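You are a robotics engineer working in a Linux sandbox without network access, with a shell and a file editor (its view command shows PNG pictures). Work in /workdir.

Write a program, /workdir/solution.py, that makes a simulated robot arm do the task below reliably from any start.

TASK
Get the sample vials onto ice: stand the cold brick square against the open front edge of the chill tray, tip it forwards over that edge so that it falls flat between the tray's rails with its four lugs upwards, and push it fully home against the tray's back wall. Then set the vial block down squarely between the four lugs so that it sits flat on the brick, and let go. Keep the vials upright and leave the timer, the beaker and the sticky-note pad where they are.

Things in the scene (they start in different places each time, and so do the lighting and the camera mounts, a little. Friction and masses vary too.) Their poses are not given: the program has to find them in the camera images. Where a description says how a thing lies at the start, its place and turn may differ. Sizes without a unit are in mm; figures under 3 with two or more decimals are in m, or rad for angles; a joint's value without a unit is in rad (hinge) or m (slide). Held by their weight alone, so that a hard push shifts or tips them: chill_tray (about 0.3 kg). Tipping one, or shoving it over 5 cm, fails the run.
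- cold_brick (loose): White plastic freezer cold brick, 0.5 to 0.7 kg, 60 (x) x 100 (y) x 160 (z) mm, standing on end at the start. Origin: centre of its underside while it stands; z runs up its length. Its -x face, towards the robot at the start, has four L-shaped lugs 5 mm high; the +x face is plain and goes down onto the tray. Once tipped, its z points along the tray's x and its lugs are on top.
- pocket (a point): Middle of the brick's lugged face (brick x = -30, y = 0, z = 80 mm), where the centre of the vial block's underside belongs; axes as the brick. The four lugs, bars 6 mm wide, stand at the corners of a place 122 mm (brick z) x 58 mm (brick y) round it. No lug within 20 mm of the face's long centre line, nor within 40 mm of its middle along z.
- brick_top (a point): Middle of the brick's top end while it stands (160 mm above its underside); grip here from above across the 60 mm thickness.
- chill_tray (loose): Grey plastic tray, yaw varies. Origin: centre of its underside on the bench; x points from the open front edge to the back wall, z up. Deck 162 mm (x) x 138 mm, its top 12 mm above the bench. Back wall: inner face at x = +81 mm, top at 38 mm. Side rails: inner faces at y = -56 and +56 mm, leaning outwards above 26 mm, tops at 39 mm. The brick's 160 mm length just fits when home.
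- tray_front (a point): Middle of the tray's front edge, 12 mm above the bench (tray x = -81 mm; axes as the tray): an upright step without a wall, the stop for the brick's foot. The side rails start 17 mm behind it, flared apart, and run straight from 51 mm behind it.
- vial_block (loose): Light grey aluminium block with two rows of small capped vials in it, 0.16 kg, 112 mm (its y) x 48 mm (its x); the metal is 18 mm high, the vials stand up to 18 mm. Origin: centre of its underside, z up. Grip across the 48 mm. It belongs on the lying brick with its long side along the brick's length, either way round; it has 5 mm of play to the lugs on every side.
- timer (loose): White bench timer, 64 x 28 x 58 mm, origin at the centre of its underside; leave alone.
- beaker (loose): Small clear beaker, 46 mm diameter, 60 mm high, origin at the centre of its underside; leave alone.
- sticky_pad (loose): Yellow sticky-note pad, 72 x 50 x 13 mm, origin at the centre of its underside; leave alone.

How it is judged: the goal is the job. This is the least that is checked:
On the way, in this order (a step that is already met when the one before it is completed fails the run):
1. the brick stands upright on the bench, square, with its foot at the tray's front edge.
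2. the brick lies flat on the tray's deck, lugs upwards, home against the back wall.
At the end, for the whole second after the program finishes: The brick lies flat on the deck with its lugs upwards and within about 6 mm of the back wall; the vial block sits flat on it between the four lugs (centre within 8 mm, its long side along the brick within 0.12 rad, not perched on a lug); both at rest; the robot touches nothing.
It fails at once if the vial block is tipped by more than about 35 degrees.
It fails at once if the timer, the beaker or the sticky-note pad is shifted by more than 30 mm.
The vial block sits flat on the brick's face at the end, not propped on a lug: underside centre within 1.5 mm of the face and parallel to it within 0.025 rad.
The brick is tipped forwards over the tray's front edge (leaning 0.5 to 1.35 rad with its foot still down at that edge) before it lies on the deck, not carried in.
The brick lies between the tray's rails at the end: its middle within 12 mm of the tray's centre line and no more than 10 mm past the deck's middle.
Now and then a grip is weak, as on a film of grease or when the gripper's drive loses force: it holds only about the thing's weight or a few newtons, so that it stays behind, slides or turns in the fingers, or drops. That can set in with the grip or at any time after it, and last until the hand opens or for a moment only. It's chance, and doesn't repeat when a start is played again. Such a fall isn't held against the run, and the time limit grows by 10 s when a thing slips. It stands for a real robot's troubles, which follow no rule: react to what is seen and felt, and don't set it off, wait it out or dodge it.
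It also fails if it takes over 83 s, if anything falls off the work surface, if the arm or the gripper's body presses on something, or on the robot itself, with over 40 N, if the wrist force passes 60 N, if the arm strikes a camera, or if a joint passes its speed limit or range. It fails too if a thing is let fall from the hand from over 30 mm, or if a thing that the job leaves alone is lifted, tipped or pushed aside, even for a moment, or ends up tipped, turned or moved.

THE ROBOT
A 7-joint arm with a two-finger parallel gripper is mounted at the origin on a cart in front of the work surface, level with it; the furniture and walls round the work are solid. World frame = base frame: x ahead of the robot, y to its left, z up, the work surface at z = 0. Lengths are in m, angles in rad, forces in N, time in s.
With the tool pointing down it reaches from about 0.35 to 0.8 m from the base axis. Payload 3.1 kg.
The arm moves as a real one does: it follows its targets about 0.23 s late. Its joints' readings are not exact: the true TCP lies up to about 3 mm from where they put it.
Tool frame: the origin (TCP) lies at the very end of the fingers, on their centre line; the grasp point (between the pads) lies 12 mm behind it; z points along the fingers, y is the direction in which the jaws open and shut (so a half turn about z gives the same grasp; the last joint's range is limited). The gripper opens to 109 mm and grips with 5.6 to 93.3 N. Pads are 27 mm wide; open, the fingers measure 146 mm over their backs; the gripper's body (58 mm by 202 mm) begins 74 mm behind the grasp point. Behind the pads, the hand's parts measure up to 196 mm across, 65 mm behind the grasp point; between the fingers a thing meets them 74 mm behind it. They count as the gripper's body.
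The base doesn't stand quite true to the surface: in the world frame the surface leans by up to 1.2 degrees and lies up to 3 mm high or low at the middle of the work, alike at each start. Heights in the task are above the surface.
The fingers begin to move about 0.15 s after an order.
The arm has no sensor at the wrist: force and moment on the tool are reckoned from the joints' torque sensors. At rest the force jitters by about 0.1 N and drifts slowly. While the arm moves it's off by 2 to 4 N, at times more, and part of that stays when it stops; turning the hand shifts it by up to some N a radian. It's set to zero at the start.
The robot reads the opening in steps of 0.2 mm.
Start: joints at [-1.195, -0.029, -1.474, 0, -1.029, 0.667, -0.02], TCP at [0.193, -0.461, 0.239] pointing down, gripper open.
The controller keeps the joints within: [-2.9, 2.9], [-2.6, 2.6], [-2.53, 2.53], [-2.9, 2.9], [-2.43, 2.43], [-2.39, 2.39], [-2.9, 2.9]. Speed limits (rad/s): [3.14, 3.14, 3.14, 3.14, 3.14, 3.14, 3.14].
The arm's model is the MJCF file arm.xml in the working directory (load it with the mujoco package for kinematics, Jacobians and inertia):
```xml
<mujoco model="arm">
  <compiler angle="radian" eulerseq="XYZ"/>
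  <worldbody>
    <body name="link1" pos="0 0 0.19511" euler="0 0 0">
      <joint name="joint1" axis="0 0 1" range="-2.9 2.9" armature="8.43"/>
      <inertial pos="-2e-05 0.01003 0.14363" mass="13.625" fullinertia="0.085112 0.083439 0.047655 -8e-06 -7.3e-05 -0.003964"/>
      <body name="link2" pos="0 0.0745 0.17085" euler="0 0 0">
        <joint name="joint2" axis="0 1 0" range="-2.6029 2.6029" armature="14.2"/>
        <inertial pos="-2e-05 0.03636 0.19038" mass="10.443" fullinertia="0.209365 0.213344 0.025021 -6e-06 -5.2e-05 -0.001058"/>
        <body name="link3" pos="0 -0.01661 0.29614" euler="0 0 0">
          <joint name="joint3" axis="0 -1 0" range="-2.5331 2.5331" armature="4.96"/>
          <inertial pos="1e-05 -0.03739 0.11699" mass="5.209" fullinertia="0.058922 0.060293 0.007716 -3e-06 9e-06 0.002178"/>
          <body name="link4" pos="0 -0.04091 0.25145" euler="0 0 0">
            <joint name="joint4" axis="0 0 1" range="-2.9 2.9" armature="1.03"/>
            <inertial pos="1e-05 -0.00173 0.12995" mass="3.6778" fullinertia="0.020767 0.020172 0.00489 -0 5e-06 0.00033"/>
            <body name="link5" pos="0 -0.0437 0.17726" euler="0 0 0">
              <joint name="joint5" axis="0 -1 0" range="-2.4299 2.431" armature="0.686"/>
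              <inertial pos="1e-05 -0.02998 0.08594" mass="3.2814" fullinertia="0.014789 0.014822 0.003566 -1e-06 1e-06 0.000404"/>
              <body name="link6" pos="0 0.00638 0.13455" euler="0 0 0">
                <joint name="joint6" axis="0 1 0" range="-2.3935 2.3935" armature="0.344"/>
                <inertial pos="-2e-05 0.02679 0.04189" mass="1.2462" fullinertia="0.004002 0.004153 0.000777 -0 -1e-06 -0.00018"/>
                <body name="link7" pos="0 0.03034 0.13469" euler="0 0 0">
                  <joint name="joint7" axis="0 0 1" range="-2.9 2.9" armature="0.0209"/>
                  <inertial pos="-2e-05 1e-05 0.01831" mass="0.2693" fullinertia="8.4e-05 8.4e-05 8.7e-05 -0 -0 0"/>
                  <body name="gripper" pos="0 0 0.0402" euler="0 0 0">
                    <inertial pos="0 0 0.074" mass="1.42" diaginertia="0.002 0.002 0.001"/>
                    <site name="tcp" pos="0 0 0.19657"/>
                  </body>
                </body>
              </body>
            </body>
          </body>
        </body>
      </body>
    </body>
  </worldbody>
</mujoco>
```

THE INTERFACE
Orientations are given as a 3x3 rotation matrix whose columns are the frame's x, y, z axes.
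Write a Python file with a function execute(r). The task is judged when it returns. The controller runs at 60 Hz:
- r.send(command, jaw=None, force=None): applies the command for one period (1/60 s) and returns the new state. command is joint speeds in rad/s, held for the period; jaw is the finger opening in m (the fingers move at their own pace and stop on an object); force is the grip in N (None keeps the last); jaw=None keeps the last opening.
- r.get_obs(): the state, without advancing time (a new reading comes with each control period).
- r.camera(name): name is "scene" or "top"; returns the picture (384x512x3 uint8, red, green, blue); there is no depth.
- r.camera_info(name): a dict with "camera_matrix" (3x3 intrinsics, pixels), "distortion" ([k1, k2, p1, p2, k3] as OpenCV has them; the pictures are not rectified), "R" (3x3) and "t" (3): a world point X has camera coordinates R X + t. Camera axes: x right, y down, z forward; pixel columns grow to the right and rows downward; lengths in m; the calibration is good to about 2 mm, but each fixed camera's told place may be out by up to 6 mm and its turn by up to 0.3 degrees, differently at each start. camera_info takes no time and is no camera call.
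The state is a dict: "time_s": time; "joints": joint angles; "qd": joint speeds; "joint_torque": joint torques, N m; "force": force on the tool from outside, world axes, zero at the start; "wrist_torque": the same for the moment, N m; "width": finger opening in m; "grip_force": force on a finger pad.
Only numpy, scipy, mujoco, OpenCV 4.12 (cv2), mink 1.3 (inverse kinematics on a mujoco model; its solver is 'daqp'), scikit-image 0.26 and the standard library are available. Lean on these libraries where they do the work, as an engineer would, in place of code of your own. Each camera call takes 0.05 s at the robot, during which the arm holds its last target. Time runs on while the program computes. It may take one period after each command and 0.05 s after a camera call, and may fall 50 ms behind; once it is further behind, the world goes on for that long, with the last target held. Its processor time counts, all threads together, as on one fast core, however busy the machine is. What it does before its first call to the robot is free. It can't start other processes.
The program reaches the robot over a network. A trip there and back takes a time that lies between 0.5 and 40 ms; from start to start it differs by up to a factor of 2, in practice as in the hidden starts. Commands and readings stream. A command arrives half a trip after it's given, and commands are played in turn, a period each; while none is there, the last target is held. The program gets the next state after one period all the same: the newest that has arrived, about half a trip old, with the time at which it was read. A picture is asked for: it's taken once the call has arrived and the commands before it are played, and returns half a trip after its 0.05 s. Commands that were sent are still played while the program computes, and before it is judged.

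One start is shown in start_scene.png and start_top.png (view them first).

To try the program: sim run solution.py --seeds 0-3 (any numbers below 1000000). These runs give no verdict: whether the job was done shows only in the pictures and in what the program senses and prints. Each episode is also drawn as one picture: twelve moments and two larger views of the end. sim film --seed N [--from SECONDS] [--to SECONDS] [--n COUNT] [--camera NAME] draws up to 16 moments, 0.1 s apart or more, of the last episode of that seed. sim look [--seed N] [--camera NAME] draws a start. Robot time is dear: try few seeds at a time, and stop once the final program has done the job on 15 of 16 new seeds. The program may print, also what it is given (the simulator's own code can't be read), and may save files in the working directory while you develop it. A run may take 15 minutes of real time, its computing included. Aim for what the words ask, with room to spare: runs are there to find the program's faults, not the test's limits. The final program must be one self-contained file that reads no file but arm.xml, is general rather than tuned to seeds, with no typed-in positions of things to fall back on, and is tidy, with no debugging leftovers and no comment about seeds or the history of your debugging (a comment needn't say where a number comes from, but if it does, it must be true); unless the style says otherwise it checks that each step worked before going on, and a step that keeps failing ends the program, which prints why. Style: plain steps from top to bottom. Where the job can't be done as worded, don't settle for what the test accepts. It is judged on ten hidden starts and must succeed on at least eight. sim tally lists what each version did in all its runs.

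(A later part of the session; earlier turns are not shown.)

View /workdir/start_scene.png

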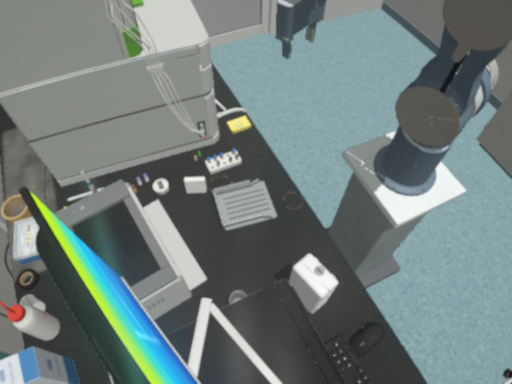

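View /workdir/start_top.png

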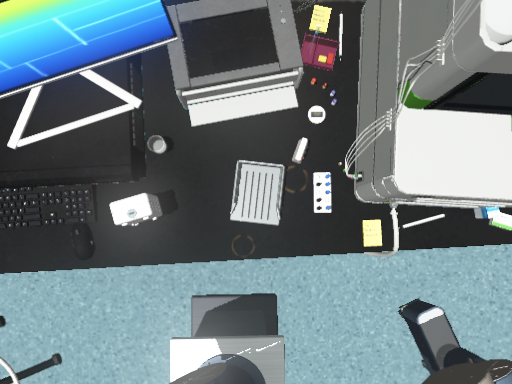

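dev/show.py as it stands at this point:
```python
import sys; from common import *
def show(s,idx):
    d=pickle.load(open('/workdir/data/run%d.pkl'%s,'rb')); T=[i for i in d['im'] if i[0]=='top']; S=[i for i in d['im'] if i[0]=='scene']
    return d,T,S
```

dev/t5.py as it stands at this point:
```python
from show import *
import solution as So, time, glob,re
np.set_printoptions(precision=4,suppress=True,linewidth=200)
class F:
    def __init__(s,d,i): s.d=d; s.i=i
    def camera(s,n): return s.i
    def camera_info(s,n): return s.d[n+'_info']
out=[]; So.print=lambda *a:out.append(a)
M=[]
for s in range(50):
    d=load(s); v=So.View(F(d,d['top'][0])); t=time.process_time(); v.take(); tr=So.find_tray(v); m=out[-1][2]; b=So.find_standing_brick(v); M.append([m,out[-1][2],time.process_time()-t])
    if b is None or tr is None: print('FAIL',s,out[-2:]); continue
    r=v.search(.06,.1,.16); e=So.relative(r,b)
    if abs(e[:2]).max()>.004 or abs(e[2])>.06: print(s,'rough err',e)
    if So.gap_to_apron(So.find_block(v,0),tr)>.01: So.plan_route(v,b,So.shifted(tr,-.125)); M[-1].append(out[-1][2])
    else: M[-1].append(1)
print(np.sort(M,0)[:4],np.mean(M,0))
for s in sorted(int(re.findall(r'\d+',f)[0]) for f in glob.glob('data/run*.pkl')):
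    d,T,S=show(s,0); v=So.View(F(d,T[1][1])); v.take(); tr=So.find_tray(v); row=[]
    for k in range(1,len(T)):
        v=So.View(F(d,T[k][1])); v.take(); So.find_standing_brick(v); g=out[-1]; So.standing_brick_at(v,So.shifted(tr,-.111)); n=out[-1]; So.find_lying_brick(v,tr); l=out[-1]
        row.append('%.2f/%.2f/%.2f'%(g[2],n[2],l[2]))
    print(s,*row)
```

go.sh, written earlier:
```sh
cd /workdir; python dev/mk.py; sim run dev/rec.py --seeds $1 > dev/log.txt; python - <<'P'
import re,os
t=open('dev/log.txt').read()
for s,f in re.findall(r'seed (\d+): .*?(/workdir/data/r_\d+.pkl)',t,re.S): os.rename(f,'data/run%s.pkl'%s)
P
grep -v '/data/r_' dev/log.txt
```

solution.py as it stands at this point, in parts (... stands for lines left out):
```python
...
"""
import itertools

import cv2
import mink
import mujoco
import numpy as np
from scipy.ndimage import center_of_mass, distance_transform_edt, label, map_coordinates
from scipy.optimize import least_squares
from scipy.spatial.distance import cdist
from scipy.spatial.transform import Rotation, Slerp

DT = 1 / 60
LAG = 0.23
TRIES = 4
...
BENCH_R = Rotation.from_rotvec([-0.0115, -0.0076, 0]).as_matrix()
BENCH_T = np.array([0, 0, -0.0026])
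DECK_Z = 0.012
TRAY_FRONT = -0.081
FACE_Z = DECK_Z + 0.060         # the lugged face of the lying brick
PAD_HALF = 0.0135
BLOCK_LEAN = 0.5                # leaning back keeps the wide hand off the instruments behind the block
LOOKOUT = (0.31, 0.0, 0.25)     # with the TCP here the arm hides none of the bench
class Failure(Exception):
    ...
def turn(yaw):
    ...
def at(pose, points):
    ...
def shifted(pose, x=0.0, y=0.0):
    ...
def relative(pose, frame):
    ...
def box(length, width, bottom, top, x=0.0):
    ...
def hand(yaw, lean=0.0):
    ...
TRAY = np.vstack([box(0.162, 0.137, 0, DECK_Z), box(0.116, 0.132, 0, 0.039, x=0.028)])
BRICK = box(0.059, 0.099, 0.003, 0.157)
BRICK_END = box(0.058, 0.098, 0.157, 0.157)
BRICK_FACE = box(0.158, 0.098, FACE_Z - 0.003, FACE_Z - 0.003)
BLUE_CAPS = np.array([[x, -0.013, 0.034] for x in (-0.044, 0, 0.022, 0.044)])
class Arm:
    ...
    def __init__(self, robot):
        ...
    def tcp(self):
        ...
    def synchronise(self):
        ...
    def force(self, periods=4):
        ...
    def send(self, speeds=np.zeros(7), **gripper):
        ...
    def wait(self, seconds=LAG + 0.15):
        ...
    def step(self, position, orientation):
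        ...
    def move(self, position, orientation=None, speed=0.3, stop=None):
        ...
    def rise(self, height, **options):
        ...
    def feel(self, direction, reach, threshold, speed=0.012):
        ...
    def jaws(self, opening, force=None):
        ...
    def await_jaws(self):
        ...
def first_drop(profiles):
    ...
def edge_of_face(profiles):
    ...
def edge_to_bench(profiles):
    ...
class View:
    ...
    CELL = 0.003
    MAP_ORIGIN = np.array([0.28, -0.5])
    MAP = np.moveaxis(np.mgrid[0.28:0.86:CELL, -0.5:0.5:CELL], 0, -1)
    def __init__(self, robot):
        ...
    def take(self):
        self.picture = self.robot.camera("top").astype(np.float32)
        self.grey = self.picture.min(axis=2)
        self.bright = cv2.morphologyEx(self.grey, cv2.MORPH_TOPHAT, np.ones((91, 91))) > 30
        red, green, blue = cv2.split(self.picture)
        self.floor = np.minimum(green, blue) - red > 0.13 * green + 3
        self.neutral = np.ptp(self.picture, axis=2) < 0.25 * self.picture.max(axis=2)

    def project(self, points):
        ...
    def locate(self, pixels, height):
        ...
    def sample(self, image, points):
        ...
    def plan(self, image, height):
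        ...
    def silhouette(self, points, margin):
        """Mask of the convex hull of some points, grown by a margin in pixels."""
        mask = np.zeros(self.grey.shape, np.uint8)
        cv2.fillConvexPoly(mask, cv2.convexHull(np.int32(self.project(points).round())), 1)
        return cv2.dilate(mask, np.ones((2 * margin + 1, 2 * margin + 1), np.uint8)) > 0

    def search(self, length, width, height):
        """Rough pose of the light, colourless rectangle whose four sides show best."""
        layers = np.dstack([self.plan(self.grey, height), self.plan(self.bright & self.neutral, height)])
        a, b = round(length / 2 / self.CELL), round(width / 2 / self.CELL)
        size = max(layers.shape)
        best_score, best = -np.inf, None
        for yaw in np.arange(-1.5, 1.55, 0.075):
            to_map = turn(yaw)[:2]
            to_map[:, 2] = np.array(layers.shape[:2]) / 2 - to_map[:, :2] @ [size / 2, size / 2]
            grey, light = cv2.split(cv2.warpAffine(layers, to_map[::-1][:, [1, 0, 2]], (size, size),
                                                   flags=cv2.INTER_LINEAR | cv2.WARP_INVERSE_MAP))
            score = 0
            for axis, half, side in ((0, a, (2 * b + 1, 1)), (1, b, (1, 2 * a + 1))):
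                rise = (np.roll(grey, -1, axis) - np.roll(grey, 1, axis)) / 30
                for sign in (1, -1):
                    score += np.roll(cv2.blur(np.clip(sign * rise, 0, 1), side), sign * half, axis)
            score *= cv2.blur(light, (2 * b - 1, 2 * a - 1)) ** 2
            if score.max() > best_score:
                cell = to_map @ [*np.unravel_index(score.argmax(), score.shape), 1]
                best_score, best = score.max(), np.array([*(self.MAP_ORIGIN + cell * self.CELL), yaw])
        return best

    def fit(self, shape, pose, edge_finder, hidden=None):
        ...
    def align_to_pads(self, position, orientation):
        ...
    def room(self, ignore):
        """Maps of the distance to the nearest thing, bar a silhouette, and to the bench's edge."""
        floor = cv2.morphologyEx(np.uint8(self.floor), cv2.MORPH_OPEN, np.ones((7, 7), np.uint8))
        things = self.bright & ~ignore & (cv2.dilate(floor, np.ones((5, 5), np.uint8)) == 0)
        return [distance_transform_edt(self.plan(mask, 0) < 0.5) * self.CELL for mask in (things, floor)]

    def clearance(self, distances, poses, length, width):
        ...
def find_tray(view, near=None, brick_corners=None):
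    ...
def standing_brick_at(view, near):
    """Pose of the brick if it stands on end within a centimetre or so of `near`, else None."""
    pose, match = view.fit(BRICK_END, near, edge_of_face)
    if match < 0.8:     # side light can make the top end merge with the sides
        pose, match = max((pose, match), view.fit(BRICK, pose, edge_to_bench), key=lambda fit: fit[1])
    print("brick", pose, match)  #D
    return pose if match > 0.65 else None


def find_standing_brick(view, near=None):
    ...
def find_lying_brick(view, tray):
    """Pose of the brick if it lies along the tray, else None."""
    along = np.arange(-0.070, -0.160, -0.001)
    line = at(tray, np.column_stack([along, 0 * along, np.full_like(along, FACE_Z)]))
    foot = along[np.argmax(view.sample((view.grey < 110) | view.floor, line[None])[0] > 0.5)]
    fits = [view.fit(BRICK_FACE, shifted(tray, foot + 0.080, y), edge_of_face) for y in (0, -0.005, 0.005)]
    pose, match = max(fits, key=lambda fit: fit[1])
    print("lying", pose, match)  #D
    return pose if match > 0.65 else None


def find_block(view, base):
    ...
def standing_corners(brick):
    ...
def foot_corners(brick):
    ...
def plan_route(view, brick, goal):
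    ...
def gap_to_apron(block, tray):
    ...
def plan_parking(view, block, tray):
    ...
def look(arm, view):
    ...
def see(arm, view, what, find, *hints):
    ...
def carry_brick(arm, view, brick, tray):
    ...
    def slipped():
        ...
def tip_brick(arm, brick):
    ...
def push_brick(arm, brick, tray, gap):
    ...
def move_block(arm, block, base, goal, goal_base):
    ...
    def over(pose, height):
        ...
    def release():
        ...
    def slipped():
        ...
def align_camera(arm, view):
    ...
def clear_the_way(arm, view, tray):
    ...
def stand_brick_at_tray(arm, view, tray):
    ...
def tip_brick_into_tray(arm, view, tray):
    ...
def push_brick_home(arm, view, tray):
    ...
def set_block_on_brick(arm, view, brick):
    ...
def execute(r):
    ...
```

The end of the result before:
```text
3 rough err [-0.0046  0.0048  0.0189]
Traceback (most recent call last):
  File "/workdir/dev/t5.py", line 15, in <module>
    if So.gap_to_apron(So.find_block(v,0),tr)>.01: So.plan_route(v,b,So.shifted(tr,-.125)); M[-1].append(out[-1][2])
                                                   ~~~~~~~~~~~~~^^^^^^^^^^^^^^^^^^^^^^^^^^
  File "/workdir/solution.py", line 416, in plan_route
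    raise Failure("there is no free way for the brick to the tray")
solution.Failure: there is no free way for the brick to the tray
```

```bash
cd /workdir; export PYTHONPATH=$PYTHONPATH:/workdir:/workdir/dev; python - <<'E'
from show import *
import solution as So
class F:
    def __init__(s,d,i): s.d=d; s.i=i
    def camera(s,n): return s.i
    def camera_info(s,n): return s.d[n+'_info']
out=[]; So.print=lambda *a:out.append(a); ims=[]
for s in range(50):
    d=load(s); v=So.View(F(d,d['top'][0])); v.take(); tr=So.find_tray(v); b=So.find_standing_brick(v)
    if So.gap_to_apron(So.find_block(v,0),tr)<.01: continue
    try: So.plan_route(v,b,So.shifted(tr,-.125))
    except So.Failure: pass
    if out[-1][2]<.007:
        print(s,out[-1]); i=v.picture.astype('u1'); m=v.bright&~v.silhouette(So.standing_corners(b),3); i[m]=i[m]//2+np.uint8([120,0,0]); ims.append(cv2.resize(i[120:290,60:420],None,fx=2.5,fy=2.5))
ims+= [ims[0]*0]*(len(ims)%2)
save('pics/z3.png',np.vstack([np.hstack(ims[i:i+2]) for i in range(0,min(len(ims),8),2)]))
E
```

View /workdir/pics/z3.png

```text
4 ('route', array([ 0.37444322,  0.09419959, -0.04505035]), np.float64(0.00039075125218684546), np.float64(0.01644322462148835))
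5 ('route', array([ 0.46250749,  0.09814305, -0.11296043]), np.float64(0.0013057615688241743), np.float64(0.08493336999734309))
14 ('route', array([ 0.36687457, -0.04396396,  0.09511004]), np.float64(0.006290841606949859), np.float64(0.002874573177483871))
22 ('route', array([0.40252048, 0.10849672, 0.07636005]), np.float64(0.0014657906450810004), np.float64(0.04452047650805148))
24 ('route', array([ 0.43293815, -0.19047348,  0.00502318]), np.float64(9.58107097171371e-05), np.float64(0.06663233410133576))
33 ('route', array([ 0.47240123, -0.12574259, -0.12554542]), np.float64(0.0), np.float64(0.08570858128675315))
37 ('route', array([ 0.49342898, -0.24849817,  0.10471203]), np.float64(0.0), np.float64(0.05782966589686041))
42 ('route', array([0.3797089 , 0.10732583, 0.01135151]), np.float64(8.563854299911927e-05), np.float64(0.01870890073547839))
```

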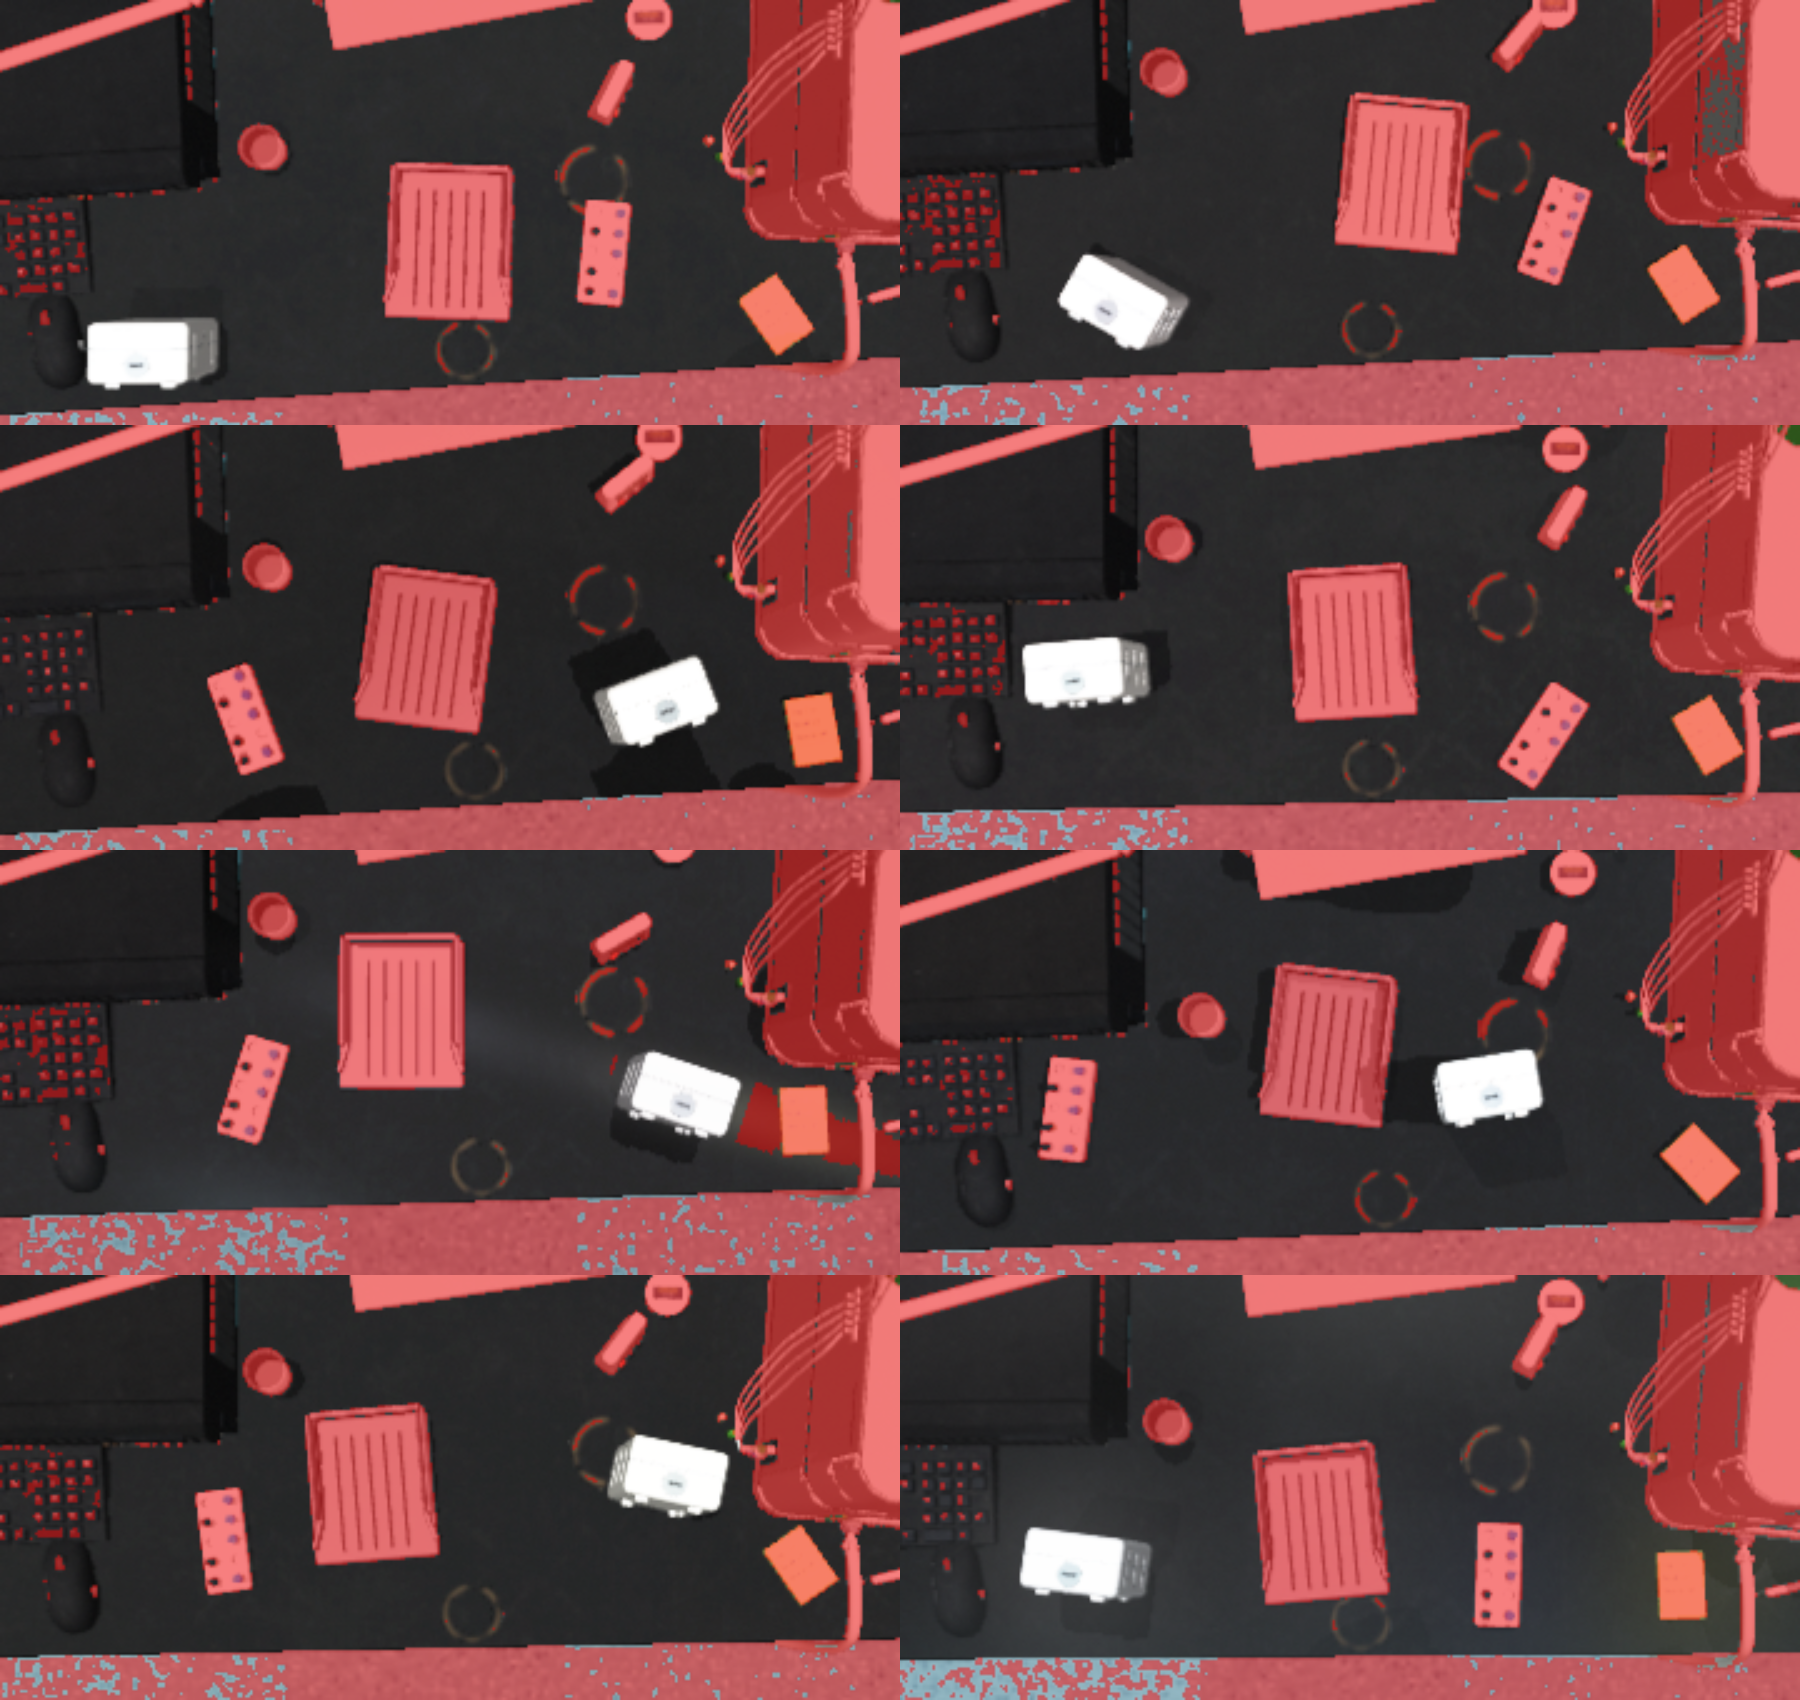

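```bash
cd /workdir; export PYTHONPATH=$PYTHONPATH:/workdir:/workdir/dev; python - <<'E'
s=open('solution.py').read()
def rep(a,b):
    global s
    assert a in s,a
    s=s.replace(a,b)
rep("self.bright = cv2.morphologyEx(self.grey, cv2.MORPH_TOPHAT, np.ones((91, 91))) > 30","self.contrast = cv2.morphologyEx(self.grey, cv2.MORPH_TOPHAT, np.ones((91, 91)))")
rep("self.plan(self.bright & self.neutral, height)","self.plan((self.contrast > 30) & self.neutral, height)")
a=s.index('        floor = cv2.morphologyEx'); b=s.index('        return [distance_transform_edt')
s=s[:a]+'''        floor = binary_opening(self.floor, np.ones((7, 7)))
        solid = binary_opening(self.contrast > 42, np.ones((3, 3)))     # not a stain
        sharp = cv2.morphologyEx(self.grey, cv2.MORPH_GRADIENT, np.ones((7, 7))) > 42      # not glare
        things = solid & (sharp | (self.contrast > 90)) & ~ignore & ~binary_dilation(floor, iterations=3)
'''+s[b:]
rep("from scipy.ndimage import center_of_mass, distance_transform_edt, label, map_coordinates","from scipy.ndimage import (binary_dilation, binary_opening, center_of_mass, distance_transform_edt, label,\n                           map_coordinates)")
rep('''        mask = np.zeros(self.grey.shape, np.uint8)''','''        mask = np.zeros(self.grey.shape, np.uint8)''')
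open('solution.py','w').write(s)
E
python dev/t5.py
```

```text
3 rough err [-0.0046  0.0048  0.0189]
35 rough err [-0.0014 -0.0017 -0.1003]
45 rough err [-0.0054 -0.0028 -0.0311]
[[0.9271 0.8056 0.5286 0.0087]
 [0.9695 0.8224 0.5342 0.0092]
 [0.9789 0.8302 0.5548 0.0094]
 [0.9793 0.8519 0.5802 0.0094]] [0.9896 0.9182 0.631  0.07  ]
1 0.85/0.00/0.45 0.83/0.81/0.52 0.50/0.00/1.00 0.50/0.00/1.00 0.50/0.00/0.99
8 0.95/0.00/0.43 0.95/0.00/0.44 0.93/0.93/0.42 0.50/0.00/1.00 0.50/0.00/0.94
12 0.99/0.00/0.50 0.99/0.00/0.50 0.92/0.91/0.49 0.50/0.00/1.00 0.50/0.00/1.00 0.50/0.00/1.00
18 0.93/0.00/0.34 0.71/0.00/0.34 0.47/0.64/0.42 0.89/0.89/0.42 0.52/0.00/0.98 0.52/0.00/1.00 0.52/0.00/1.00
20 0.81/0.00/0.40 0.80/0.00/0.40 0.87/0.00/0.41
23 0.88/0.00/0.48 0.63/0.65/0.41 0.50/0.00/0.78 0.50/0.00/0.93 0.50/0.00/0.96
26 0.86/0.00/0.49 0.88/0.88/0.41 0.50/0.00/1.00 0.50/0.00/1.00 0.50/0.00/1.00
37 0.98/0.00/0.44 0.93/0.94/0.48 0.50/0.00/1.00 0.50/0.00/0.94 0.50/0.00/0.90
41 0.94/0.00/0.44 0.89/0.89/0.38 0.50/0.00/1.00 0.50/0.00/1.00 0.50/0.00/1.00
49 0.88/0.00/0.44 0.77/0.77/0.26 0.50/0.00/0.87 0.50/0.00/1.00 0.50/0.00/1.00
```

```bash
cd /workdir; sed -i 's/return pose if match > 0.65 else None/return pose if match > 0.6 else None/' solution.py; INJ='[(2,1.5,0.6)]' bash dev/go.sh 18,20 | grep -v -E ' (route|tray) ';  INJ='[(2,2.6,0.6)]' bash dev/go.sh 3,5 | grep -v -E ' (route|tray) '
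```

```text
seed 18: ran (50.33 s, 0.49 s of it while the program computed)
  peaks (forces smoothed over 0.04 s; joint_speed as a share of its limit): {'wrist_N': 17.29, 'joint_speed': 0.63}
  printed:
      4.1 calib 0.9827 [ 0.0024  0.0063 -0.    ]
      5.6 vials [ 0.5026 -0.2168  0.1417] 0.0007 17
      5.6 brick [0.4807 0.2118 0.1291] 0.9423
      5.6 stand [0.0331 0.2572 0.3367]
      9.6 weight 4.3419 0.0597 59.945
     15.3 down [ 0.3978 -0.0334  0.1243]
     17.9 brick [ 0.4002 -0.0327 -0.1692] 0.7196
     17.9 stand [0.0013 0.0012 0.039 ]
     23.3 brick [ 0.4002 -0.0327 -0.1692] 0.0
     23.3 lying [ 0.486  -0.0509 -0.2052] 0.9651
     23.3 home 0.0291 0.0012
     29.9 lying [ 0.5172 -0.0573 -0.2021] 0.9942
     29.9 home 0.0009 0.0015
     29.9 vials [ 0.4994 -0.2088  0.1415] 0.0026 18
     29.9 vials [ 0.5025 -0.2168  0.1415] 0.0006 18
     34.4 surface [ 0.5073 -0.2159  0.0048] 0.0065
     35.3 grip [ 0.5069 -0.2161  0.0074] 0.0477 49.9988
     36.6 INJECT
     39.6 landing [ 0.5223 -0.058   0.0774] 0.0794 0.0004 3.417
     42.5 lying [ 0.5182 -0.0566 -0.2026] 1.0
     42.5 vials None 0.004 13
     42.5 vials None 0.004 13
     45.7 vials None 0.004 14
     48.8 vials None 0.004 14
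     48.8 stopped: an upright block is not to be seen
seed 20: ran (63.43 s, 0.52 s of it while the program computed)
  peaks (forces smoothed over 0.04 s; joint_speed as a share of its limit): {'wrist_N': 49.8, 'joint_speed': 0.57}
  printed:
      4.1 calib 0.9894 [-0.0016 -0.0047  0.    ]
      5.6 vials [ 0.4928 -0.1941 -0.3149] 0.0002 23
      5.6 brick [0.4795 0.2467 0.5411] 0.812
      5.6 stand [0.0212 0.2415 0.5284]
     10.1 weight 5.7438 0.0597 59.8766
     15.6 down [0.4638 0.0053 0.1242]
     18.4 brick [0.4635 0.0021 0.0299] 0.8491
     18.4 stand [-0.0024 -0.0022  0.0058]
     24.1 brick [0.4605 0.0016 0.0472] 0.0
     24.1 lying [0.5526 0.0043 0.0291] 0.9244
     24.1 home 0.0322 -0.0022
     31.1 lying [0.587 0.006 0.035] 0.9186
     31.1 home 0.0016 -0.0015
     31.1 vials [ 0.4924 -0.1858 -0.3146] 0.0021 14
     31.1 vials [ 0.4928 -0.1942 -0.3146] 0.0002 14
     35.5 surface [ 0.4975 -0.1955  0.0053] 0.0065
     36.4 grip [ 0.497  -0.1954  0.0076] 0.0477 49.9987
     37.7 INJECT
     38.8 the block slipped in the fingers
     41.9 lying [0.587  0.0061 0.033 ] 0.936
     41.9 vials [ 0.5389 -0.097   0.084 ] 0.0022 14
     41.9 vials [ 0.5421 -0.1006  0.084 ] 0.0003 14
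     45.2 surface [ 0.5568 -0.1035  0.0309] 0.0065
     45.2 the fingers did not reach the surface beside the block
     48.6 lying [0.5892 0.0053 0.0484] 0.9128
     48.6 vials [ 0.539  -0.097   0.0841] 0.0022 15
     48.6 vials [ 0.5421 -0.1006  0.0841] 0.0003 15
     51.9 surface [ 0.5575 -0.1041  0.0306] 0.0065
     51.9 the fingers did not reach the surface beside the block
     55.3 lying [0.59   0.0046 0.0685] 0.9012
     55.3 vials [ 0.539 -0.097  0.084] 0.0022 14
     55.3 vials [ 0.5421 -0.1006  0.084 ] 0.0003 14
     58.6 surface [ 0.5574 -0.1042  0.0302] 0.0065
     58.6 the fingers did not reach the surface beside the block
     62.0 lying [0.5908 0.0041 0.088 ] 0.9302
     62.0 vials [ 0.539  -0.097   0.0841] 0.0022 15
     62.0 vials [ 0.5421 -0.1006  0.0841] 0.0003 15
     62.0 stopped: the block could not be set between the lugs
seed 18 drawn, picture: /workdir/pics/film_67_18.png
seed 20 drawn, picture: /workdir/pics/film_67_20.png
2 run
seed 3: ran (53.98 s, 0.43 s of it while the program computed)
  peaks (forces smoothed over 0.04 s; joint_speed as a share of its limit): {'wrist_N': 19.59, 'joint_speed': 0.55}
  printed:
      4.1 calib 0.9875 [-0.0005 -0.0032  0.    ]
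      5.6 vials [ 0.5125  0.1382 -0.143 ] 0.0007 14
      5.6 brick [ 0.5192 -0.1924 -0.0944] 0.9231
      5.6 stand [ 0.0317 -0.1602 -0.0329]
      9.5 weight 4.8793 0.0597 59.7824
     14.3 down [ 0.5    -0.0305  0.124 ]
     17.2 brick [ 0.4998 -0.0299 -0.0579] 0.8846
     17.2 stand [-0.0017  0.001   0.001 ]
     23.1 brick [ 0.4998 -0.0299 -0.0579] 0.0
     23.1 lying [ 0.5909 -0.0354 -0.0537] 0.9593
     23.1 home 0.0282 0.001
     30.0 lying [ 0.6241 -0.0364 -0.0544] 0.9477
     30.0 home 0.0006 0.0017
     30.0 vials [ 0.5109  0.1291 -0.1451] 0.0025 14
     30.0 vials [ 0.5127  0.1384 -0.1451] 0.0008 14
     34.3 surface [0.5174 0.1381 0.0062] 0.0065
     35.2 grip [0.5171 0.1383 0.0087] 0.0477 49.9959
     37.7 INJECT
     38.6 landing [ 0.6298 -0.0364  0.094 ] 0.0807 0.0181 3.1383
     41.6 lying [ 0.6228 -0.0531 -0.0331] 0.9884
     41.6 vials [ 0.6226 -0.0579 -0.0305] 0.0005 14
     41.6 placed [-0.     -0.0049  0.0026] False
     45.8 surface [ 0.6277 -0.0578  0.077 ] 0.0785
     46.7 grip [ 0.6274 -0.0577  0.0795] 0.0477 49.9889
     49.6 landing [ 0.6282 -0.0526  0.0796] 0.0795 0.0477 49.9864
     52.5 lying [ 0.6232 -0.0539 -0.0337] 1.0
     52.5 vials [ 0.6225 -0.0535 -0.0302] 0.0002 14
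     52.5 placed [-0.0006  0.0003  0.0036] True
     52.5 lying [ 0.6231 -0.0538 -0.0337] 1.0
     52.5 home 0.0008 -0.0054
     52.5 done: the block sits between the lugs of the brick, which is home in the tray
seed 5: ran (43.81 s, 0.61 s of it while the program computed)
  peaks (forces smoothed over 0.04 s; joint_speed as a share of its limit): {'wrist_N': 21.58, 'joint_speed': 0.62}
  printed:
      4.1 calib 0.9857 [0.     0.0012 0.    ]
      5.7 vials [ 0.5114 -0.2581 -0.3761] 0.0004 29
      5.7 brick [ 0.4429  0.209  -0.5318] 0.9057
      5.7 stand [-0.0551  0.2813 -0.4189]
      9.6 weight 6.1873 0.0597 59.9951
     15.6 down [ 0.4686 -0.0769  0.1245]
     18.2 brick [ 0.4698 -0.0771 -0.116 ] 0.9135
     18.2 stand [-0.0006  0.0001 -0.002 ]
     24.1 brick [ 0.4698 -0.0771 -0.116 ] 0.0
     24.1 lying [ 0.5595 -0.0875 -0.1153] 1.0
     24.1 home 0.0299 0.0
     31.0 lying [ 0.592  -0.0912 -0.114 ] 1.0
     31.0 home 0.0005 -0.0
     31.0 vials [ 0.5086 -0.2472 -0.3762] 0.0023 24
     31.0 vials [ 0.5114 -0.2581 -0.3762] 0.0004 24
     35.5 surface [ 0.5161 -0.2597  0.0053] 0.0065
     36.4 grip [ 0.5154 -0.2595  0.0074] 0.0477 49.9972
     38.9 INJECT
     39.6 landing [ 0.5974 -0.0918  0.094 ] 0.0794 0.0497 1.7623
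     42.3 lying [ 0.592  -0.0911 -0.1147] 1.0
     42.3 vials [ 0.5945 -0.0899 -0.1063] 0.0004 28
     42.3 placed [0.0023 0.0015 0.0083] False
     42.3 lying [ 0.592  -0.0911 -0.1147] 1.0
     42.3 home 0.0005 0.0001
     42.3 done: the block sits between the lugs of the brick, which is home in the tray
seed 3 drawn, picture: /workdir/pics/film_69_3.png
seed 5 drawn, picture: /workdir/pics/film_69_5.png
2 run
```

```bash
cd /workdir; export PYTHONPATH=$PYTHONPATH:/workdir:/workdir/dev; python - <<'E'
from show import *
z=lambda i:cv2.resize(i,None,fx=5,fy=5,interpolation=cv2.INTER_CUBIC)
rows=[]
for s,k in ((18,-1),(20,-4)):
  d,T,S=show(s,0)
  rows.append(np.hstack([z(T[k][1][140:280,180:340]),z(S[-1][1][120:260,180:340])]))
save('pics/z3.png',np.vstack(rows))
E
```

View /workdir/pics/z3.png

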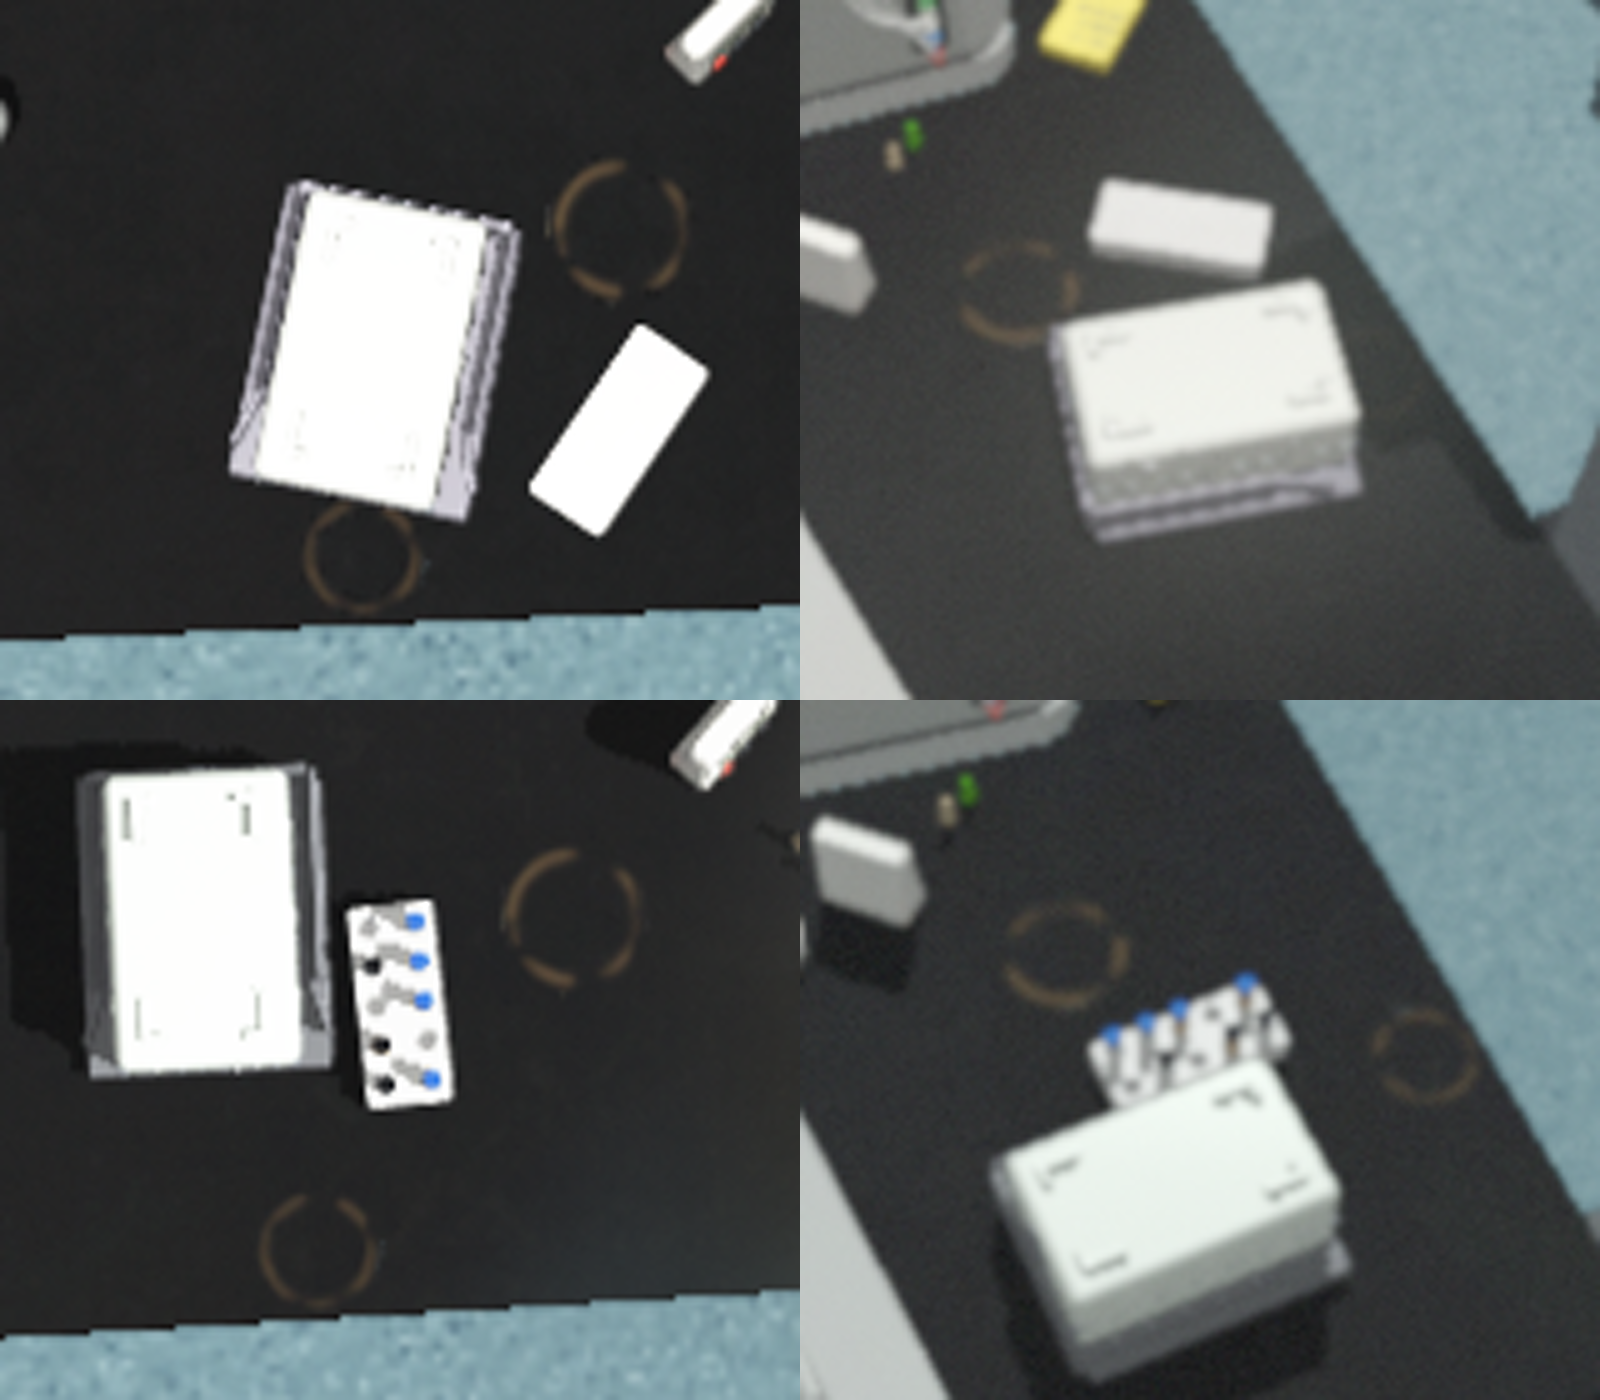

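```bash
cd /workdir; export PYTHONPATH=$PYTHONPATH:/workdir:/workdir/dev; python - <<'E'
from show import *
import solution as So
class F:
    def __init__(s,d,i): s.d=d; s.i=i
    def camera(s,n): return s.i
    def camera_info(s,n): return s.d[n+'_info']
So.print=lambda *a:0; R=[]
for s in range(50):
    d=load(s); v=So.View(F(d,d['top'][0])); v.take(); tr=So.find_tray(v); b=So.find_standing_brick(v); k=So.find_block(v,0)
    th,_=v.room(v.silhouette(So.at(tr,So.TRAY),2)|v.silhouette(So.standing_corners(b),3))
    g=[v.clearance(th,So.shifted(tr,x+.003),.168,.138) for x in (0,.015)]
    th,_=v.room(v.silhouette(So.at(k,So.box(.112,.048,0,.036)),2)|v.silhouette(So.standing_corners(b),3))
    R.append([s,*g,v.clearance(th,k,.03,.103)])
R=np.array(R)*[1,1e3,1e3,1e3]; np.set_printoptions(precision=0,suppress=True)
print(R[np.argsort(R[:,2])[:8]]); print(R[np.argsort(R[:,3])[:6]])
E
```

```text
[[ 28.  14.   0.  57.]
 [ 13.  23.   9.  99.]
 [  0.  25.  11. 136.]
 [ 31.  34.  19.  68.]
 [ 19.  38.  23.  24.]
 [ 21.  40.  25.  52.]
 [  2.  41.  27. 160.]
 [ 10.  42.  27.  56.]]
[[23. 32. 33.  1.]
 [15. 32. 33.  3.]
 [46. 25. 40.  4.]
 [35. 37. 47. 13.]
 [ 1. 35. 35. 18.]
 [19. 38. 23. 24.]]
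```

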